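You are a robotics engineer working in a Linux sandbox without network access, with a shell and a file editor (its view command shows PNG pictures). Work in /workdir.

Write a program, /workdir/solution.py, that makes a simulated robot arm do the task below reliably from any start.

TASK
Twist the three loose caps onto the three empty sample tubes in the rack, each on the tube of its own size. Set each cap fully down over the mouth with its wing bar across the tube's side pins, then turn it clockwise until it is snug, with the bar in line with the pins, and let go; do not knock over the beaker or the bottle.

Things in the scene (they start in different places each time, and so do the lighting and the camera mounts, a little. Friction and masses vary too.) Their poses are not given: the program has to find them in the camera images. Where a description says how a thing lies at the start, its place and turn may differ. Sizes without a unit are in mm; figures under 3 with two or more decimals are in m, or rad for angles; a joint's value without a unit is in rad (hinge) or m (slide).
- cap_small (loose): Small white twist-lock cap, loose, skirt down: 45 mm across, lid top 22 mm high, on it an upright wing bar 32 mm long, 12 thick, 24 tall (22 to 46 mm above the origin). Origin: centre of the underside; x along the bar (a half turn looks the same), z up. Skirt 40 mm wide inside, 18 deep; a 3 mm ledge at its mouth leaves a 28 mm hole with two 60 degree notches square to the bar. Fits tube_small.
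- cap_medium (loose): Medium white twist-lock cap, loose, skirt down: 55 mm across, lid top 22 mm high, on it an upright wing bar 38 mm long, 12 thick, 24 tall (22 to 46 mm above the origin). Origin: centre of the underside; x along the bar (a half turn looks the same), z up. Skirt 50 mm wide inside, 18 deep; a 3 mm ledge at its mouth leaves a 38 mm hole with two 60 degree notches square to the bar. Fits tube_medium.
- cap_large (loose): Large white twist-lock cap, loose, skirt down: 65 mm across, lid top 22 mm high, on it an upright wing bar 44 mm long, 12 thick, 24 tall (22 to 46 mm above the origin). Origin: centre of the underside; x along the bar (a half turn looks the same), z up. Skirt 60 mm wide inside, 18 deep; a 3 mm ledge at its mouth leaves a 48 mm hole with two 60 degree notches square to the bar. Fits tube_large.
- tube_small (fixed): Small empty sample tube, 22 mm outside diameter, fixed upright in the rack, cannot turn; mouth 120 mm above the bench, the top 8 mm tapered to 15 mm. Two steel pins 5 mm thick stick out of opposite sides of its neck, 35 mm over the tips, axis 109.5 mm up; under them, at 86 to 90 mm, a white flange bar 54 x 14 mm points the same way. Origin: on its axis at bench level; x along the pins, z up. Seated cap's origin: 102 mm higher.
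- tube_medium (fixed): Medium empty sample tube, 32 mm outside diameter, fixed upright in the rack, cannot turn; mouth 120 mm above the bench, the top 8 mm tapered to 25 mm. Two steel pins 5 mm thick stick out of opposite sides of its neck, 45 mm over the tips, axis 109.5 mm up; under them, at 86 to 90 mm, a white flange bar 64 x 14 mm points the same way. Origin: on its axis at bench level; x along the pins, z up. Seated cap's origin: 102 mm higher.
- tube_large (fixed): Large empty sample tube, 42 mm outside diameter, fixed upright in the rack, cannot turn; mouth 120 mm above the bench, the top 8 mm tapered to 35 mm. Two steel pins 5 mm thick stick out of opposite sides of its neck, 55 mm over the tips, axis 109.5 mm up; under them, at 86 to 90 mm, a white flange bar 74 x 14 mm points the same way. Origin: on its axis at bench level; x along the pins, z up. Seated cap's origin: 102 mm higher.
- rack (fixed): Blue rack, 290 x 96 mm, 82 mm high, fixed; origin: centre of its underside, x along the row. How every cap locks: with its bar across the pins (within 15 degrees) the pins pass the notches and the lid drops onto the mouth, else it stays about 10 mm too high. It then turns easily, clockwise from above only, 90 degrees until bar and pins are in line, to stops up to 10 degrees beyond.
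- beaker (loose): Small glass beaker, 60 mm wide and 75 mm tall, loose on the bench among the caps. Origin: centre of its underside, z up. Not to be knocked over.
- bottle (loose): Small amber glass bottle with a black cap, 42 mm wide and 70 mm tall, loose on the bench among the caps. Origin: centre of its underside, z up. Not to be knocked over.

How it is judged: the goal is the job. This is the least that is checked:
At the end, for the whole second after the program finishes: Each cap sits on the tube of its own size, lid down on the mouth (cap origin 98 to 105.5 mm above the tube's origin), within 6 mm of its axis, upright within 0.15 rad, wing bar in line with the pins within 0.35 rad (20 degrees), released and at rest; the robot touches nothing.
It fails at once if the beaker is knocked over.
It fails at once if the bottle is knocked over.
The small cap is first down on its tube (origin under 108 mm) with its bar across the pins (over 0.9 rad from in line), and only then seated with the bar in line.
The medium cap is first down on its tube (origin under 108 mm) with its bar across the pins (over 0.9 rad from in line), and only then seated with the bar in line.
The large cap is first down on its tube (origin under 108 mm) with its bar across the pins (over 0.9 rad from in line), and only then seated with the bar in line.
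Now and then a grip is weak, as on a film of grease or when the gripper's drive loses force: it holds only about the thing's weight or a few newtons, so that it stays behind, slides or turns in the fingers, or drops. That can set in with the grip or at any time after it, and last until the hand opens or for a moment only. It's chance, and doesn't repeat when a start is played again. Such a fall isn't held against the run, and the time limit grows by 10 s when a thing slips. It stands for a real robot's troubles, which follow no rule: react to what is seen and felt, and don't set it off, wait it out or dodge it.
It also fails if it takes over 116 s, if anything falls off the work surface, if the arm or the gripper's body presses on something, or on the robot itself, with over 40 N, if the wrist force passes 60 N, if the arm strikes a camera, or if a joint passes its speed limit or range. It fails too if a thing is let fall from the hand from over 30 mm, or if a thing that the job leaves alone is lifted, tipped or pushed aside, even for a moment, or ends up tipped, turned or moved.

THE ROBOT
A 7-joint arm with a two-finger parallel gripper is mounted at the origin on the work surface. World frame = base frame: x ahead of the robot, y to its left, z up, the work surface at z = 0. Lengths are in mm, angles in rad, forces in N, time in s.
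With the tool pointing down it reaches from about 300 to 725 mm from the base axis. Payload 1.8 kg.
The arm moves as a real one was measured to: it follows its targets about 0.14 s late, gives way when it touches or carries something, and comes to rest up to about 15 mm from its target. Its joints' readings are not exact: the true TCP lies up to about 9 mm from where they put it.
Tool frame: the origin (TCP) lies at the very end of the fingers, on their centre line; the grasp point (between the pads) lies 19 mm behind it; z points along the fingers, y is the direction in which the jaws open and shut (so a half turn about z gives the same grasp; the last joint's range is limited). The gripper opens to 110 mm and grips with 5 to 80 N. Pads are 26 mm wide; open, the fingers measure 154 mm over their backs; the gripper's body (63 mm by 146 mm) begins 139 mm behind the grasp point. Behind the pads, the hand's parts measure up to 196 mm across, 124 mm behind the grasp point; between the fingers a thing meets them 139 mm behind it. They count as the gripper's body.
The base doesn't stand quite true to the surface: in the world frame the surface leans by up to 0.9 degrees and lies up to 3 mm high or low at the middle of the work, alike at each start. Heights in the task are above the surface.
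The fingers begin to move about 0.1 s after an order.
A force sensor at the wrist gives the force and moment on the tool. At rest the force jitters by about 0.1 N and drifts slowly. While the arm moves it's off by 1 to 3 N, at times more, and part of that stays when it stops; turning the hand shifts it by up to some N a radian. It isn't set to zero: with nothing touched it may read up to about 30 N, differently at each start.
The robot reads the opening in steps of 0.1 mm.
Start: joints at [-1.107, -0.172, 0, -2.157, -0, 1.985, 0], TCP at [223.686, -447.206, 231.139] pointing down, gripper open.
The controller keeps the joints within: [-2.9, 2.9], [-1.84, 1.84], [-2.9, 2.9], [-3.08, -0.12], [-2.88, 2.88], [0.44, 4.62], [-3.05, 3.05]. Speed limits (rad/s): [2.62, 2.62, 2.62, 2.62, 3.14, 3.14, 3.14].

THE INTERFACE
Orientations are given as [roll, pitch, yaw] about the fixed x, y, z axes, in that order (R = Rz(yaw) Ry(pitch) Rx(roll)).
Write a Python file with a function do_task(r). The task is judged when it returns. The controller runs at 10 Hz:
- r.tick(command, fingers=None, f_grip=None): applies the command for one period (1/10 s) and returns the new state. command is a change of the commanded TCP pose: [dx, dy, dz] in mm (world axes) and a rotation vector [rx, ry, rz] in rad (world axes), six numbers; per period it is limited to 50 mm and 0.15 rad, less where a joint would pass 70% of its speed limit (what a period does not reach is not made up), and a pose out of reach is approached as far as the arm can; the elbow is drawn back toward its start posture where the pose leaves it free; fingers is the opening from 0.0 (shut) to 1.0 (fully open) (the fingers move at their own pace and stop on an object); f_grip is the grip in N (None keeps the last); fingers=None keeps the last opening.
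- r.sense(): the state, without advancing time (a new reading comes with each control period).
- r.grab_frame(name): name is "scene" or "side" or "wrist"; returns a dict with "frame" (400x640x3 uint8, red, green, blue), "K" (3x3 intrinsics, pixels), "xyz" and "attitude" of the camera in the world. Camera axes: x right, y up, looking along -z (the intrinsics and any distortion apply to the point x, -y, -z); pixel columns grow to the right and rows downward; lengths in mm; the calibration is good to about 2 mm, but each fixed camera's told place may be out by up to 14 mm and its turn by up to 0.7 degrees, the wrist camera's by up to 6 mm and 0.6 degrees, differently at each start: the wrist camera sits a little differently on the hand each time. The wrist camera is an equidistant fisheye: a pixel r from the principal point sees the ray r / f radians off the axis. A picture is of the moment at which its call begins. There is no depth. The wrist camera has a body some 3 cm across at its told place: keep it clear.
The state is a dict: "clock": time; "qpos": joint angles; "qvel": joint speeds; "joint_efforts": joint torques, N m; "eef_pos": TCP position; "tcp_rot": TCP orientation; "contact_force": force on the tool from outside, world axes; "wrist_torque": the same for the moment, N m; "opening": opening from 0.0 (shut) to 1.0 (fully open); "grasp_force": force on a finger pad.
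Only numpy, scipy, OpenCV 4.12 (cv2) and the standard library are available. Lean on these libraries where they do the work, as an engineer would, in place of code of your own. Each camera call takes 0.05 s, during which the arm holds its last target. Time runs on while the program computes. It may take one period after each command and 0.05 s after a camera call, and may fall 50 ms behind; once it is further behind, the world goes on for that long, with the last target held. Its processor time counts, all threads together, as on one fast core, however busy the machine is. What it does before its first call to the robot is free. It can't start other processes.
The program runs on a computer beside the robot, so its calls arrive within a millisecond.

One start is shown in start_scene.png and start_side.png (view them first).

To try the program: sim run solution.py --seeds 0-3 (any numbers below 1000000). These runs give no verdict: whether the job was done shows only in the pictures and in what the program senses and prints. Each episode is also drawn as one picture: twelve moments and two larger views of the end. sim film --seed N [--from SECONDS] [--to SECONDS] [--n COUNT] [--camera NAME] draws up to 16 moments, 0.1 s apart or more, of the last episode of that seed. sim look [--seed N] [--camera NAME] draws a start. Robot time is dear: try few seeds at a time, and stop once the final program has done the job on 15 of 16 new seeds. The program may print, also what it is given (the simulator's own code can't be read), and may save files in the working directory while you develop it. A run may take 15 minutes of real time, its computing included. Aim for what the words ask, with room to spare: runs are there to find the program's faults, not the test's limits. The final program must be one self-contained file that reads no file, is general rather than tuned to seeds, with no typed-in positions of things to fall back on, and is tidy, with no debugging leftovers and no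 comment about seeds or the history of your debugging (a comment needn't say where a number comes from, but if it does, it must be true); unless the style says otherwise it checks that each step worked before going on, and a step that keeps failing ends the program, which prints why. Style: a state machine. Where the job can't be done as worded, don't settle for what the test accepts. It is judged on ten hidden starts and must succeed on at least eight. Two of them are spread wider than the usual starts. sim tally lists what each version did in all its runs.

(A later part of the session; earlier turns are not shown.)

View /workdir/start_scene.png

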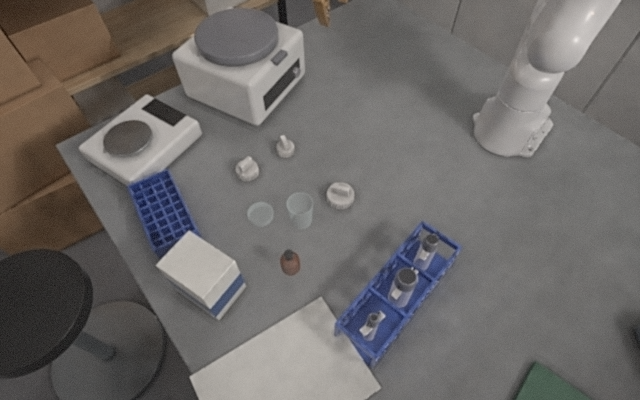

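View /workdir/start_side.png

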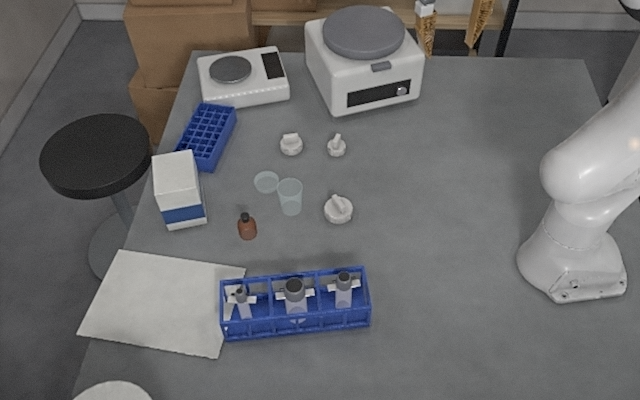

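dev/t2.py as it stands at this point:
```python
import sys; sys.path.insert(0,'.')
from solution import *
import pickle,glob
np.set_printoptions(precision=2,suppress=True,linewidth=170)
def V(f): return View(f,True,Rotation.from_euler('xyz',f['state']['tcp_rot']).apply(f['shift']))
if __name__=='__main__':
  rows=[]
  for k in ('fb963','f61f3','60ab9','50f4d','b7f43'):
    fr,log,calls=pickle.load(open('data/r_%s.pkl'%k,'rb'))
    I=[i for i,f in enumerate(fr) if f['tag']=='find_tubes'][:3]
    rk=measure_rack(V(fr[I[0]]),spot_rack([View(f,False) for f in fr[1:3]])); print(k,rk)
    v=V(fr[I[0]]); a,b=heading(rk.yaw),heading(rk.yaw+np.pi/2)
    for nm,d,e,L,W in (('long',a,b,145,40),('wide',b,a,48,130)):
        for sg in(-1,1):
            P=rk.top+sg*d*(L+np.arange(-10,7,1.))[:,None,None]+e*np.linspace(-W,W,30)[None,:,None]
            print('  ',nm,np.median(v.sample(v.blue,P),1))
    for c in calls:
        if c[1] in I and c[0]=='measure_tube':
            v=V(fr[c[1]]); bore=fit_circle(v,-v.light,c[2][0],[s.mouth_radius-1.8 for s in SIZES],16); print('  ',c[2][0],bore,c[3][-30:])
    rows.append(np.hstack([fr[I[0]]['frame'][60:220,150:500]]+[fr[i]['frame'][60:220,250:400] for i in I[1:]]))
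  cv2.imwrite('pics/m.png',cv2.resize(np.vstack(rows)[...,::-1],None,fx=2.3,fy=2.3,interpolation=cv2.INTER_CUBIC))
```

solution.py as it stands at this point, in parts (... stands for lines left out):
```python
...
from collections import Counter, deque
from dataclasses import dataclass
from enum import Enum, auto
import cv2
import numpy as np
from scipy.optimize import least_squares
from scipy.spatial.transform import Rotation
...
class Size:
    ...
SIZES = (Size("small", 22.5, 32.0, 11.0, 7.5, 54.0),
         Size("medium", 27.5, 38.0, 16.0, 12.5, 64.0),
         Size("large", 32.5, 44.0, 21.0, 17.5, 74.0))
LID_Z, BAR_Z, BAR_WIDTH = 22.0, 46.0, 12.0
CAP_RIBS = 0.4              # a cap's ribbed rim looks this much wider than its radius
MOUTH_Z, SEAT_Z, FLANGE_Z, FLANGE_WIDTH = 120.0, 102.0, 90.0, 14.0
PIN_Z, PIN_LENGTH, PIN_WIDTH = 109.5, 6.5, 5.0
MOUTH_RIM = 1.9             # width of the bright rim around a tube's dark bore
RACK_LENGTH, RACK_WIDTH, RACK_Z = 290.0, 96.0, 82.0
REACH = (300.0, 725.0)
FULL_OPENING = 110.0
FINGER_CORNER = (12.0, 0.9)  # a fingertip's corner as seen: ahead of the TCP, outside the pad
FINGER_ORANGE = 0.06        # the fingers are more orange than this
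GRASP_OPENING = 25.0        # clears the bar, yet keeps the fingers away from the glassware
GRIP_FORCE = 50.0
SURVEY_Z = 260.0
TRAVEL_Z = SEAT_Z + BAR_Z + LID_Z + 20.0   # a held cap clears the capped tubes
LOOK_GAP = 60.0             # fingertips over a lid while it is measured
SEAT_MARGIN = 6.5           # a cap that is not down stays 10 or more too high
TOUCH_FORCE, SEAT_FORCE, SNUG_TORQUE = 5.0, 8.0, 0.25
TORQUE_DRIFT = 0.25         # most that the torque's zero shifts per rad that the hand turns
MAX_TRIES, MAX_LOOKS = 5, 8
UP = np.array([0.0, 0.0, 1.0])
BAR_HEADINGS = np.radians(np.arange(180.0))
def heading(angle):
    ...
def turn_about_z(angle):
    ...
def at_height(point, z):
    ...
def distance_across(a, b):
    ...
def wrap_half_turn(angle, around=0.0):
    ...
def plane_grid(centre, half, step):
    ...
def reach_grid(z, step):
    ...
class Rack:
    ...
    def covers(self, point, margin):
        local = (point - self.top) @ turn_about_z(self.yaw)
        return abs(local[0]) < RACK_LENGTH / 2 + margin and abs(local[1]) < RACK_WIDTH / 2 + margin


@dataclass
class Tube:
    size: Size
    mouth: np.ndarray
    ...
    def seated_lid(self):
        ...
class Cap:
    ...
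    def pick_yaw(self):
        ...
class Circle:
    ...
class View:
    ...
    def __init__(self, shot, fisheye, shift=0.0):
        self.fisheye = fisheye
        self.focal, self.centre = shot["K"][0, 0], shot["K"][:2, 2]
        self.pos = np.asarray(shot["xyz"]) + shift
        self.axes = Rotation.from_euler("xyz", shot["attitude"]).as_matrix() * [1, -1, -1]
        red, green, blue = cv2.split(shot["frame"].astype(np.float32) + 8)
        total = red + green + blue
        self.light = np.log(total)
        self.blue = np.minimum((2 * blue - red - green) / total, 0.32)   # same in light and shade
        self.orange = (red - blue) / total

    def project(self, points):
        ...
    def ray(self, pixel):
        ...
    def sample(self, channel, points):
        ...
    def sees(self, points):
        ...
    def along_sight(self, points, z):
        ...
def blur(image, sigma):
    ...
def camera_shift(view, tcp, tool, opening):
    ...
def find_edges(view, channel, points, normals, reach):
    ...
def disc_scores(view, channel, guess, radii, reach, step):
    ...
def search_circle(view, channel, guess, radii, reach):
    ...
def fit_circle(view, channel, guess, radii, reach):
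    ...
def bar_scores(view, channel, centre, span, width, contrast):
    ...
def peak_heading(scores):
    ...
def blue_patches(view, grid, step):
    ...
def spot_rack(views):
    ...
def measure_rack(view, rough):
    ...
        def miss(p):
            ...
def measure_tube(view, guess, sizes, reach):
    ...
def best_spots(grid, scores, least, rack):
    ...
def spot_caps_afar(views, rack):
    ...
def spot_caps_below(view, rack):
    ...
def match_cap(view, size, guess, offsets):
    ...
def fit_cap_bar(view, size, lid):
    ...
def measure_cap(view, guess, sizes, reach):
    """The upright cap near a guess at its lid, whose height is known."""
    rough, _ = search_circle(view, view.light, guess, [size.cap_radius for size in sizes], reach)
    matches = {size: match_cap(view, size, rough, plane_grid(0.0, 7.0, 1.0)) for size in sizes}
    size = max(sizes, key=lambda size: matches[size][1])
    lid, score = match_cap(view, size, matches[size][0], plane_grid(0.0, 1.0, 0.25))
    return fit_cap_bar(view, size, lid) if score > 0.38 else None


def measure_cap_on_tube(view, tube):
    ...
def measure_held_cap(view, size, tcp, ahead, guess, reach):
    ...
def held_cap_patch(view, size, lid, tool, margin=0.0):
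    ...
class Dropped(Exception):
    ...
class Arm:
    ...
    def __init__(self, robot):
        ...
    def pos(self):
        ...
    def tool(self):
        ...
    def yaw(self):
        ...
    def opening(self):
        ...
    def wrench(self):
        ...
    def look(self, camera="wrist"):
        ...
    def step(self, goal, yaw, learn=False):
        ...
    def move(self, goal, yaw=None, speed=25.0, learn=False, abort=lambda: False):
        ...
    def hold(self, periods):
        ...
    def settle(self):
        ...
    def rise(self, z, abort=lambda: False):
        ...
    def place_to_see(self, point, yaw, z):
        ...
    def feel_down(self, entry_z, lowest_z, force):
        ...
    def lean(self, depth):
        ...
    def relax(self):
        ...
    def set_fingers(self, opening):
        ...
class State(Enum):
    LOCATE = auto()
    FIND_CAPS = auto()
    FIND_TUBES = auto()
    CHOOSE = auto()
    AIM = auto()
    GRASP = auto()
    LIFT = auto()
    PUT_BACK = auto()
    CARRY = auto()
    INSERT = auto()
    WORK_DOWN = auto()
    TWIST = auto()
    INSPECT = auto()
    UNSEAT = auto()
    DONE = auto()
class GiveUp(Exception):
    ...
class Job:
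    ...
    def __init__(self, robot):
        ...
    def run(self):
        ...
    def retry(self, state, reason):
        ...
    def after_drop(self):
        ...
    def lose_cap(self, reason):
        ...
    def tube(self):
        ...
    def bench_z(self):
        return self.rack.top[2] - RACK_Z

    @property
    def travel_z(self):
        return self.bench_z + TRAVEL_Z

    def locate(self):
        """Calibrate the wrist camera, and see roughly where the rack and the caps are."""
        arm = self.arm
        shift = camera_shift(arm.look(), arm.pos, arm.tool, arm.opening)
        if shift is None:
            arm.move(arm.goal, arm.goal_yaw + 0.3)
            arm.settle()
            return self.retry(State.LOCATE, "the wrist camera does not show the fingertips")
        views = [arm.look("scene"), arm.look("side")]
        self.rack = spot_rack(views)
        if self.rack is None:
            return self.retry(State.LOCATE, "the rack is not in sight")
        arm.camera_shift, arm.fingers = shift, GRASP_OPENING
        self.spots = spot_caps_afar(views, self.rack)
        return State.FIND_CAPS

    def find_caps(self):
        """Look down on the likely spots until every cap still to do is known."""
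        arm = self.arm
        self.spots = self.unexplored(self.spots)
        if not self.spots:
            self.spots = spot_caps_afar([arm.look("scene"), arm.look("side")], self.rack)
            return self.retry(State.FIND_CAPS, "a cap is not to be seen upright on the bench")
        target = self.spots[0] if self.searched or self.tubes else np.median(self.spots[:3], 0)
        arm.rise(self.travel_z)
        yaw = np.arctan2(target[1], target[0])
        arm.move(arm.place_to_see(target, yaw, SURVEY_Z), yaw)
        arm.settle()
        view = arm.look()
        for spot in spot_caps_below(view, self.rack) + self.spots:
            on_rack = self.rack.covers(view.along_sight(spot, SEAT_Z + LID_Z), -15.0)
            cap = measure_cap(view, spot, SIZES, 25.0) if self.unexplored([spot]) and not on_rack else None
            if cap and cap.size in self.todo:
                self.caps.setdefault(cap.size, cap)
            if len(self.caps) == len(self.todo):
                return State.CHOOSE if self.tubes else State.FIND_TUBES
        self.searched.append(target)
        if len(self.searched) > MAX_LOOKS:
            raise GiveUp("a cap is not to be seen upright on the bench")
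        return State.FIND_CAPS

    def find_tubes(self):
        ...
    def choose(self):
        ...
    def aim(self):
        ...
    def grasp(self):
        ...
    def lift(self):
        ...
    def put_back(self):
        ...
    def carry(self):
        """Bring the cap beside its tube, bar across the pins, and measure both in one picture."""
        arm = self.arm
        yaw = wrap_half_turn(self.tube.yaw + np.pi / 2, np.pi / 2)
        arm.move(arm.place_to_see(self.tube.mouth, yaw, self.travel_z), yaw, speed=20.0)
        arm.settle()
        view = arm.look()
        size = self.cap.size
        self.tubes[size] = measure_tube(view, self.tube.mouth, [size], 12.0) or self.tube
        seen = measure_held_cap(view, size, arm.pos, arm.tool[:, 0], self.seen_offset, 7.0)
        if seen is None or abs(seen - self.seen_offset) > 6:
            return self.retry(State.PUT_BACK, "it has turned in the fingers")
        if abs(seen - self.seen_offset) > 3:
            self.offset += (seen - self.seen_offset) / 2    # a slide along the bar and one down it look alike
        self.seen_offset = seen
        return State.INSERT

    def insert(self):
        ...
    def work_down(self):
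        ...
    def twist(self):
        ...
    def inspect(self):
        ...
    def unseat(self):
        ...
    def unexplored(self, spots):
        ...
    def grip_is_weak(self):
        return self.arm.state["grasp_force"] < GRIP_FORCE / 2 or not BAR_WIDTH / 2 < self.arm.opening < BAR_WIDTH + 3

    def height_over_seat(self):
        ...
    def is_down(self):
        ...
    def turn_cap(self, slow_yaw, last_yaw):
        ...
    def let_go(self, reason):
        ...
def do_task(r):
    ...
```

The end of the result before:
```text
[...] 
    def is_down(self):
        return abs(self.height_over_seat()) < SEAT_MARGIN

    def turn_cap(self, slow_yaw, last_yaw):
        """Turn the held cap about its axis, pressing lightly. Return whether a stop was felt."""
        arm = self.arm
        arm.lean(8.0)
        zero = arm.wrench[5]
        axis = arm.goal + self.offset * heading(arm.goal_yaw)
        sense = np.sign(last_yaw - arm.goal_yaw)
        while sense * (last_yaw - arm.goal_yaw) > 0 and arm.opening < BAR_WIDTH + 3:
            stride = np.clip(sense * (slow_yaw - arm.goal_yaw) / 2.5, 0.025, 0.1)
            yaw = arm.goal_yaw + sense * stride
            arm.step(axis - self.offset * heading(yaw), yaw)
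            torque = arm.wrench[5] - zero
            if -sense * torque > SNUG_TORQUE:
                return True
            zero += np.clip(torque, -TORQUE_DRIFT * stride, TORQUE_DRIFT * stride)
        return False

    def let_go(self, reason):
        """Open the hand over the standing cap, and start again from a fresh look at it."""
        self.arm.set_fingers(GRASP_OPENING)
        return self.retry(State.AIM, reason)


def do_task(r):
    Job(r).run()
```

```bash
cd /workdir; cat > dev/t8.py <<'E'
from t2 import *
for p_ in sorted(glob.glob('data/r_*.pkl')):
    fr,log,calls=pickle.load(open(p_,'rb')); rk=spot_rack([View(f,False) for f in fr[1:3]])
    if p_[7:12] in('f61f3','2f47b'):
        v=V([f for f in fr if f['tag']=='find_caps' and f['name']=='wrist'][0])
        for x in spot_caps_below(v,rk)+spot_caps_afar([View(f,False) for f in fr[1:3]],rk):
            c=measure_cap(v,x,SIZES,25.)
            if c: print('   ',x,c.size.name,c.lid,'%.2f'%match_cap(v,c.size,c.lid,np.zeros(3))[1],'%.2f'%bar_scores(v,v.light,c.lid+24*UP,(1,c.size.bar_length/2-1),12,.05).max())
    o=[]
    for c in calls:
        if c[0] in('measure_cap',) and fr[c[1]]['tag']=='aim':
            v=V(fr[c[1]]); s=[s for s in SIZES if s.name==c[2][1][0]]; k=measure_cap(v,c[2][0],s,15.)
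            o.append((match_cap(v,k.size,k.lid,np.zeros(3))[1],bar_scores(v,v.light,k.lid+24*UP,(1,k.size.bar_length/2-1),12,.05).max(),np.median(v.sample(v.orange,plane_grid(k.lid,8,2)))))
        if c[0]=='measure_cap_on_tube' and c[3]!='None':
            import re; lid=np.array(eval(re.search(r'lid=array\((\[.*?\])',c[3]).group(1))); s=[s for s in SIZES if s.name in c[3]][0]; v=V(fr[c[1]])
            o.append((9,bar_scores(v,v.light,lid+24*UP,(1,s.bar_length/2-1),12,.05).max(),0))
    if o: print(p_,np.min(o,0),np.max(o,0)[2])
E
python3 dev/t8.py
```

```text
data/r_10e72.pkl [0.56 0.91 0.  ] 0.011829563416540623
    [ 511.16 -216.     22.  ] medium [ 511.91 -216.25   22.  ] 0.58 0.97
    [433.16  38.    22.  ] large [433.91  37.5   22.  ] 0.57 0.95
    [ 533.16 -102.     22.  ] small [ 533.16 -101.     22.  ] 0.59 0.99
    [424.5  48.   22. ] large [433.75  37.5   22.  ] 0.57 0.96
    [528.5 -96.   22. ] small [ 533.25 -101.     22.  ] 0.59 0.99
    [ 504.5 -204.    22. ] medium [ 512.   -216.25   22.  ] 0.58 0.97
    [ 520.5 -244.    22. ] medium [ 512.   -216.25   22.  ] 0.58 0.97
data/r_2f47b.pkl [0.51 0.87 0.  ] 0.0034757889807224274
data/r_41462.pkl [0.56 0.94 0.  ] 0.004055158235132694
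data/r_4cbdb.pkl [ 0.59  0.95 -0.  ] 0.0
data/r_50f4d.pkl [ 0.47  0.95 -0.  ] 0.0
data/r_60ab9.pkl [0.57 0.92 0.  ] 0.006667457986623049
data/r_adafd.pkl [0.5  0.68 0.  ] 0.006747002713382244
data/r_b7f43.pkl [0.6  0.95 0.  ] 0.0018187379464507103
data/r_bb1f1.pkl [ 0.56  0.95 -0.  ] 0.0
data/r_eba48.pkl [0.5  0.85 0.  ] 0.0037849359214305878
    [ 586.74 -170.5    22.  ] large [ 586.99 -169.5    22.  ] 0.63 0.97
    [486.74 -72.5   22.  ] small [486.24 -72.    22.  ] 0.62 0.94
    [ 414.74 -364.5    22.  ] medium [ 414.99 -365.5    22.  ] 0.51 1.00
    [680.74 129.5   22.  ] small [687.74 122.75  22.  ] 0.41 0.81
    [ 588.5 -140.    22. ] large [ 584.5  -169.75   22.  ] 0.49 0.93
    [ 420.5 -332.    22. ] medium [ 415. -365.   22.] 0.50 1.00
    [488.5 -48.   22. ] small [486.25 -72.    22.  ] 0.62 0.94
    [ 604.5 -180.    22. ] large [ 586.75 -169.75   22.  ] 0.63 0.97
data/r_f61f3.pkl [ 0.62  0.94 -0.  ] 0.0
data/r_fb963.pkl [0.57 0.84 0.  ] 0.0029937131330370903
```

```bash
cd /workdir; python3 - <<'E'
s=open('solution.py').read()
def rep(a,b,n=1):
    global s
    assert s.count(a)>=1,a
    s=s.replace(a,b)
def between(a,b,new):
    global s
    i=s.index(a); j=s.index(b,i); s=s[:i]+new+s[j:]
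rep('''            on_rack = self.rack.covers(view.along_sight(spot, SEAT_Z + LID_Z), -15.0)
            cap = measure_cap(view, spot, SIZES, 25.0) if self.unexplored([spot]) and not on_rack else None
            if cap and cap.size in self.todo:
''','''            cap = measure_cap(view, spot, SIZES, 25.0) if self.unexplored([spot]) else None
            if cap and cap.size in self.todo and not self.rack.hides(cap.lid, view):
''')
rep('''RACK_WIDTH / 2 + margin

''','''RACK_WIDTH / 2 + margin

    def hides(self, lid, view):
        """Whether what looks like a lid on the bench may be a part of the rack or of its load."""
        return self.covers(lid, 18.0) or any(self.covers(view.along_sight(lid, z), 0.0) for z in (RACK_Z, MOUTH_Z))

''')
rep("if score > 0.38 else None","if score > 0.4 else None")
rep('''        return self.arm.state["grasp_force"] < GRIP_FORCE / 2 or not BAR_WIDTH / 2 < self.arm.opening < BAR_WIDTH + 3
''','''        on_bar = BAR_WIDTH / 2 < self.arm.opening < BAR_WIDTH + 3
        return not on_bar or self.arm.state["grasp_force"] < GRIP_FORCE / 2
''')
rep('''"""Bring the cap beside its tube, bar across the pins, and measure both in one picture."""''','''"""Bring the cap beside its tube, bar across the pins, and look at both once more."""''')
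rep("# same in light and shade","# capped, so that shade makes no edge")
rep("    def locate(self):","    # -- the states\n\n    def locate(self):")
open('solution.py','w').write(s)
E
python3 -m pyflakes solution.py 2>&1 | head; awk 'length>118' solution.py; sed -n 350,645p solution.py; sim run solution.py --seeds 100-103
```

```text
                        (neck + 3, size.flange_length / 2 - 1), FLANGE_WIDTH, 0.15)
    pins = bar_scores(view, -view.light, bore.centre + (PIN_Z - MOUTH_Z) * UP,
                      (neck + 1.5, neck + PIN_LENGTH - 1), PIN_WIDTH, 0.4)
    if bore.support < 0.6 or abs(size.mouth_radius - MOUTH_RIM - bore.radius) > 1.8 or max(flange + pins) < 0.6:
        return None
    return Tube(size, bore.centre, peak_heading(flange + pins))


def best_spots(grid, scores, least, rack):
    """The highest separate peaks of a score over the bench, leaving out the rack."""
    spots = []
    while len(spots) < 6 and scores.max() > least:
        peak = grid[np.unravel_index(scores.argmax(), scores.shape)]
        scores = scores * (np.linalg.norm(grid - peak, axis=-1) > 42)
        if not rack.covers(peak, 5.0):
            spots.append(peak)
    return spots


def spot_caps_afar(views, rack):
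    """Rough places of cap-sized white spots in the fixed cameras' views, the likeliest first."""
    step, ring_radius = 4.0, 50.0
    grid, reachable = reach_grid(LID_Z, step)
    ring_shifts = np.round(heading(np.arange(16) * np.pi / 8)[:, :2] * ring_radius / step).astype(int)
    scores = 0.0
    for view in views:
        light = view.sample(view.light, grid)
        around = blur(light, 1.0)
        ring = np.sort([np.roll(around, shift, (0, 1)) for shift in ring_shifts], axis=0)
        contrast = np.maximum(blur(light, 2.5) - ring[-4], 0) * view.sees(grid)
        scores = scores + cv2.dilate(contrast, np.ones((7, 7))) + blur(contrast, 2.0)
    return best_spots(grid, scores * reachable / len(views), 0.1, rack)


def spot_caps_below(view, rack):
    """Rough places of cap-sized bright discs under the wrist camera, the likeliest first."""
    radii = [size.cap_radius for size in SIZES]
    centres, scores = disc_scores(view, view.light, at_height(view.pos, LID_Z), radii, 300.0, 2.0)
    return best_spots(centres, scores.max(0), 0.35, rack)


def match_cap(view, size, guess, offsets):
    """Best of the lid centres guess + offsets, and its score, by the rims of the lid and the skirt."""
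    normals = heading(np.linspace(0, 2 * np.pi, 64, endpoint=False))
    lid_rim = size.cap_radius * normals
    skirt_rim = lid_rim - LID_Z * UP
    skirt_reach = np.linalg.norm(view.along_sight(guess + skirt_rim, guess[2]) - guess, axis=1)
    exposed = skirt_reach > size.cap_radius + 0.5
    rims, normals = np.vstack([lid_rim, skirt_rim[exposed]]), np.vstack([normals, normals[exposed]])
    nearby = guess + rims[:, None] + 3 * heading(np.arange(6) * np.pi / 3)
    in_sight = view.sample(view.orange, nearby).max(1) < FINGER_ORANGE
    if in_sight.sum() < 16:
        return guess, 0.0
    rims, normals = rims[in_sight], normals[in_sight]
    lids = guess + offsets.reshape(-1, 1, 3)
    inside, outside = (view.sample(view.light, lids + rims + gap * normals) for gap in (-0.8, 0.8))
    contrast = np.abs(inside - outside)
    scores = np.mean(contrast / (contrast + 0.12), 1)
    return lids[scores.argmax(), 0], scores.max()


def fit_cap_bar(view, size, lid):
    """The cap with this lid, if a wing bar stands on it."""
    scores = bar_scores(view, view.light, lid + (BAR_Z - LID_Z) * UP, (1, size.bar_length / 2 - 1), BAR_WIDTH, 0.05)
    return Cap(size, lid, peak_heading(scores)) if scores.max() > 0.6 else None


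def measure_cap(view, guess, sizes, reach):
    """The upright cap near a guess at its lid, whose height is known."""
    rough, _ = search_circle(view, view.light, guess, [size.cap_radius for size in sizes], reach)
    matches = {size: match_cap(view, size, rough, plane_grid(0.0, 7.0, 1.0)) for size in sizes}
    size = max(sizes, key=lambda size: matches[size][1])
    lid, score = match_cap(view, size, matches[size][0], plane_grid(0.0, 1.0, 0.25))
    return fit_cap_bar(view, size, lid) if score > 0.4 else None


def measure_cap_on_tube(view, tube):
    """The cap on a tube, seen from straight above; its apparent size gives its height."""
    radius = tube.size.cap_radius + CAP_RIBS
    rim = fit_circle(view, view.light, tube.seated_lid, [radius, 1.04 * radius], 12.0)
    lid = view.pos + (rim.centre - view.pos) * radius / rim.radius
    return fit_cap_bar(view, tube.size, lid) if rim.support > 0.5 else None


def measure_held_cap(view, size, tcp, ahead, guess, reach):
    """How far the held cap's axis lies from the TCP along the bar, which points `ahead`."""
    offsets = np.outer(np.arange(-reach, reach + 0.1, 0.25), ahead)
    lid, score = match_cap(view, size, tcp + guess * ahead, offsets)
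    return (lid - tcp) @ ahead if score > 0.3 else None


def held_cap_patch(view, size, lid, tool, margin=0.0):
    """Picture of the front of the held cap, from the end of its bar to its rim, in the hand's frame."""
    x, y = np.meshgrid(np.arange(size.bar_length / 2 - 5 - margin, size.cap_radius + 2 + margin, 0.5),
                       np.arange(-10, 10.1, 0.5))
    return view.sample(view.light, lid + np.dstack([x, y, np.zeros_like(x)]) @ tool.T)


# ---------------------------------------------------------------- arm

class Dropped(Exception):
    """The cap has left the fingers."""


class Arm:
    """Moves the hand, pointing down.

    The arm is soft and its joints stick, so it ends some mm from where it is sent, on a side
    that depends on how it came. On each way down a sideways trim is learnt that cancels this.
    """

    def __init__(self, robot):
        self.robot = robot
        self.state = robot.sense()
        self.goal, self.goal_yaw = self.pos, self.state["tcp_rot"][2]
        self.sent_pos, self.sent_tool = self.pos, self.tool
        self.trim = np.zeros(3)
        self.past_goals = deque([self.goal] * 3, maxlen=3)
        self.fingers = FULL_OPENING
        self.holding = False
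        self.camera_shift = np.zeros(3)
        self.camera_offset = np.zeros(3)

    @property
    def pos(self):
        return np.array(self.state["eef_pos"])

    @property
    def tool(self):
        return Rotation.from_euler("xyz", self.state["tcp_rot"]).as_matrix()

    @property
    def yaw(self):
        return wrap_half_turn(self.state["tcp_rot"][2], self.goal_yaw)

    @property
    def opening(self):
        return self.state["opening"] * FULL_OPENING

    @property
    def wrench(self):
        return np.concatenate([self.state["contact_force"], self.state["wrist_torque"]])

    def look(self, camera="wrist"):
        self.state = self.robot.sense()
        shot = self.robot.grab_frame(camera)
        if camera != "wrist":
            return View(shot, False)
        view = View(shot, True, self.tool @ self.camera_shift)
        self.camera_offset = self.tool.T @ (view.pos - self.pos)
        return view

    def step(self, goal, yaw, learn=False):
        """One control period; with `learn`, the trim follows the sideways error."""
        pos, tool = goal + self.trim, turn_about_z(yaw) * [1, -1, -1]
        turn = Rotation.from_matrix(tool @ self.sent_tool.T).as_rotvec()
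        self.state = self.robot.tick([*(pos - self.sent_pos), *turn], self.fingers / FULL_OPENING, GRIP_FORCE)
        self.sent_pos, self.sent_tool, self.goal, self.goal_yaw = pos, tool, goal, yaw
        self.past_goals.append(goal)
        if learn:
            due = (self.past_goals[0] + self.past_goals[1]) / 2     # the arm runs 1.5 periods late
            self.trim = np.clip(self.trim + 0.15 * at_height(due - self.pos, 0.0), -20, 20)
        if self.holding and self.opening < BAR_WIDTH / 3:
            raise Dropped

    def move(self, goal, yaw=None, speed=25.0, learn=False, abort=lambda: False):
        """Straight, smooth move; `speed` is the mean travel per period."""
        start, start_yaw = self.goal, self.goal_yaw
        yaw = start_yaw if yaw is None else yaw
        if distance_across(goal, start) > 30:
            self.trim = np.zeros(3)
        distance = np.linalg.norm(goal - start)
        periods = max(distance / speed, 0.9 * np.sqrt(distance), abs(yaw - start_yaw) / 0.085, 1)
        for time in np.linspace(0, 1, int(np.ceil(periods)) + 1)[1:]:
            if abort():
                return
            share = time * time * (3 - 2 * time)
            self.step(start + share * (goal - start), start_yaw + share * (yaw - start_yaw), learn)

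    def hold(self, periods):
        for _ in range(periods):
            self.step(self.goal, self.goal_yaw)

    def settle(self):
        """Wait until the hand is still; if the controller cut the last move short, make up for it."""
        for _ in range(15):
            before = self.pos
            self.hold(1)
            if np.linalg.norm(self.pos - before) > 1.5:
                continue
            turn = Rotation.from_matrix(self.sent_tool @ self.tool.T).magnitude()
            if np.linalg.norm(self.pos - self.goal) < 18 and turn < 0.07:
                return
            self.sent_pos, self.sent_tool = self.pos, self.tool
            self.hold(2)

    def rise(self, z, abort=lambda: False):
        if self.goal[2] < z - 1:
            self.move(at_height(self.goal, z), abort=abort)

    def place_to_see(self, point, yaw, z):
        """TCP position at height z that puts the wrist camera straight above a point."""
        return at_height(point - turn_about_z(yaw) @ (self.camera_offset * [1, -1, -1]), z)

    def feel_down(self, entry_z, lowest_z, force):
        """Go steadily down until something pushes back with `force`, and return whether it did.

        Just above entry_z, where it has to be on line, the hand holds back while it is not.
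        """
        zero = self.wrench
        while self.pos[2] > lowest_z and self.goal[2] > lowest_z - 35:
            felt = (self.wrench - zero)[:3]
            if felt[2] > force:
                return True
            to_entry = self.pos[2] - entry_z
            stride = 1.0 if 0 < to_entry < 10 and distance_across(self.pos, self.goal) > 2.5 else 3.0
            self.step(self.goal - stride * UP, self.goal_yaw, to_entry > 0 or np.linalg.norm(felt) < 2.5)
        return False

    def lean(self, depth):
        """Rest on what is below: send the hand `depth` under where it is."""
        self.step(at_height(self.goal, self.pos[2] - depth), self.goal_yaw)

    def relax(self):
        """Stop pushing and twisting: make the hand's present pose its goal."""
        self.trim = np.zeros(3)
        self.step(self.pos, self.yaw)

    def set_fingers(self, opening):
        """Open or shut the fingers, and wait until they stop."""
        self.holding, self.fingers = False, opening
        self.hold(2)
        for _ in range(10):
            before = self.opening
            self.hold(1)
            if abs(self.opening - before) < 0.5:
                return


# ---------------------------------------------------------------- state machine

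class State(Enum):
    LOCATE = auto()
    FIND_CAPS = auto()
    FIND_TUBES = auto()
    CHOOSE = auto()
    AIM = auto()
    GRASP = auto()
    LIFT = auto()
    PUT_BACK = auto()
    CARRY = auto()
    INSERT = auto()
    WORK_DOWN = auto()
    TWIST = auto()
    INSPECT = auto()
    UNSEAT = auto()
    DONE = auto()


class GiveUp(Exception):
    """A step keeps failing."""


class Job:
    """Each state is a method of the same name that does and checks one step, and returns the next state."""

    def __init__(self, robot):
        self.arm = Arm(robot)
        self.failures = Counter()
        self.rack = None
        self.spots = []             # places on the bench that may hold a cap
        self.searched = []          # places already looked at from straight above
        self.tubes = {}             # by size
        self.caps = {}              # by size: the loose caps
        self.todo = list(SIZES)
        self.cap = None             # the cap being worked on
        self.offset = 0.0           # from the TCP to its axis, along the bar
        self.seen_offset = 0.0      # the same by the wrist camera alone, when it was grasped
        self.patch = None           # how it looked in the fingers then
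        self.after_grasp = State.LIFT
        self.snug = False           # the end of its turn was felt

    def run(self):
        state = State.LOCATE
        try:
            while state is not State.DONE:
                try:
                    state = getattr(self, state.name.lower())()
                except Dropped:
                    state = self.after_drop()
            print("All three caps are locked on their tubes.")
        except GiveUp as reason:
            print(f"Giving up: {reason}.")

    def retry(self, state, reason):
        """Count a failure and go on with `state`, unless the same failure keeps coming."""
seed 100: ran (71.32 s, 0.17 s of it while the program computed)
  peaks (forces smoothed over 0.04 s; joint_speed as a share of its limit): {'wrist_N': 11.66, 'joint_speed': 0.62}
  printed:
    52.6 s: large cap: the jaws did not close firmly on the bar; next: AIM
    All three caps are locked on their tubes.
seed 101: ran (64.4 s)
  peaks (forces smoothed over 0.04 s; joint_speed as a share of its limit): {'wrist_N': 10.66, 'joint_speed': 0.5}
  printed:
    All three caps are locked on their tubes.
seed 102: ran (72.31 s, 0.11 s of it while the program computed)
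  peaks (forces smoothed over 0.04 s; joint_speed as a share of its limit): {'wrist_N': 11.03, 'joint_speed': 0.54}
  printed:
    52.9 s: large cap: the jaws did not close firmly on the bar; next: AIM
    All three caps are locked on their tubes.
seed 103: ran (94.0 s)
  peaks (forces smoothed over 0.04 s; joint_speed as a share of its limit): {'wrist_N': 10.0, 'joint_speed': 0.36}
  printed:
    18.8 s: small cap: it has turned in the fingers; next: PUT_BACK
    32.6 s: small cap: it has turned in the fingers; next: PUT_BACK
    All three caps are locked on their tubes.
seed 100 drawn, picture: /workdir/pics/film_41_100.png
seed 101 drawn, picture: /workdir/pics/film_41_101.png
seed 102 drawn, picture: /workdir/pics/film_41_102.png
seed 103 drawn, picture: /workdir/pics/film_41_103.png
4 run
```

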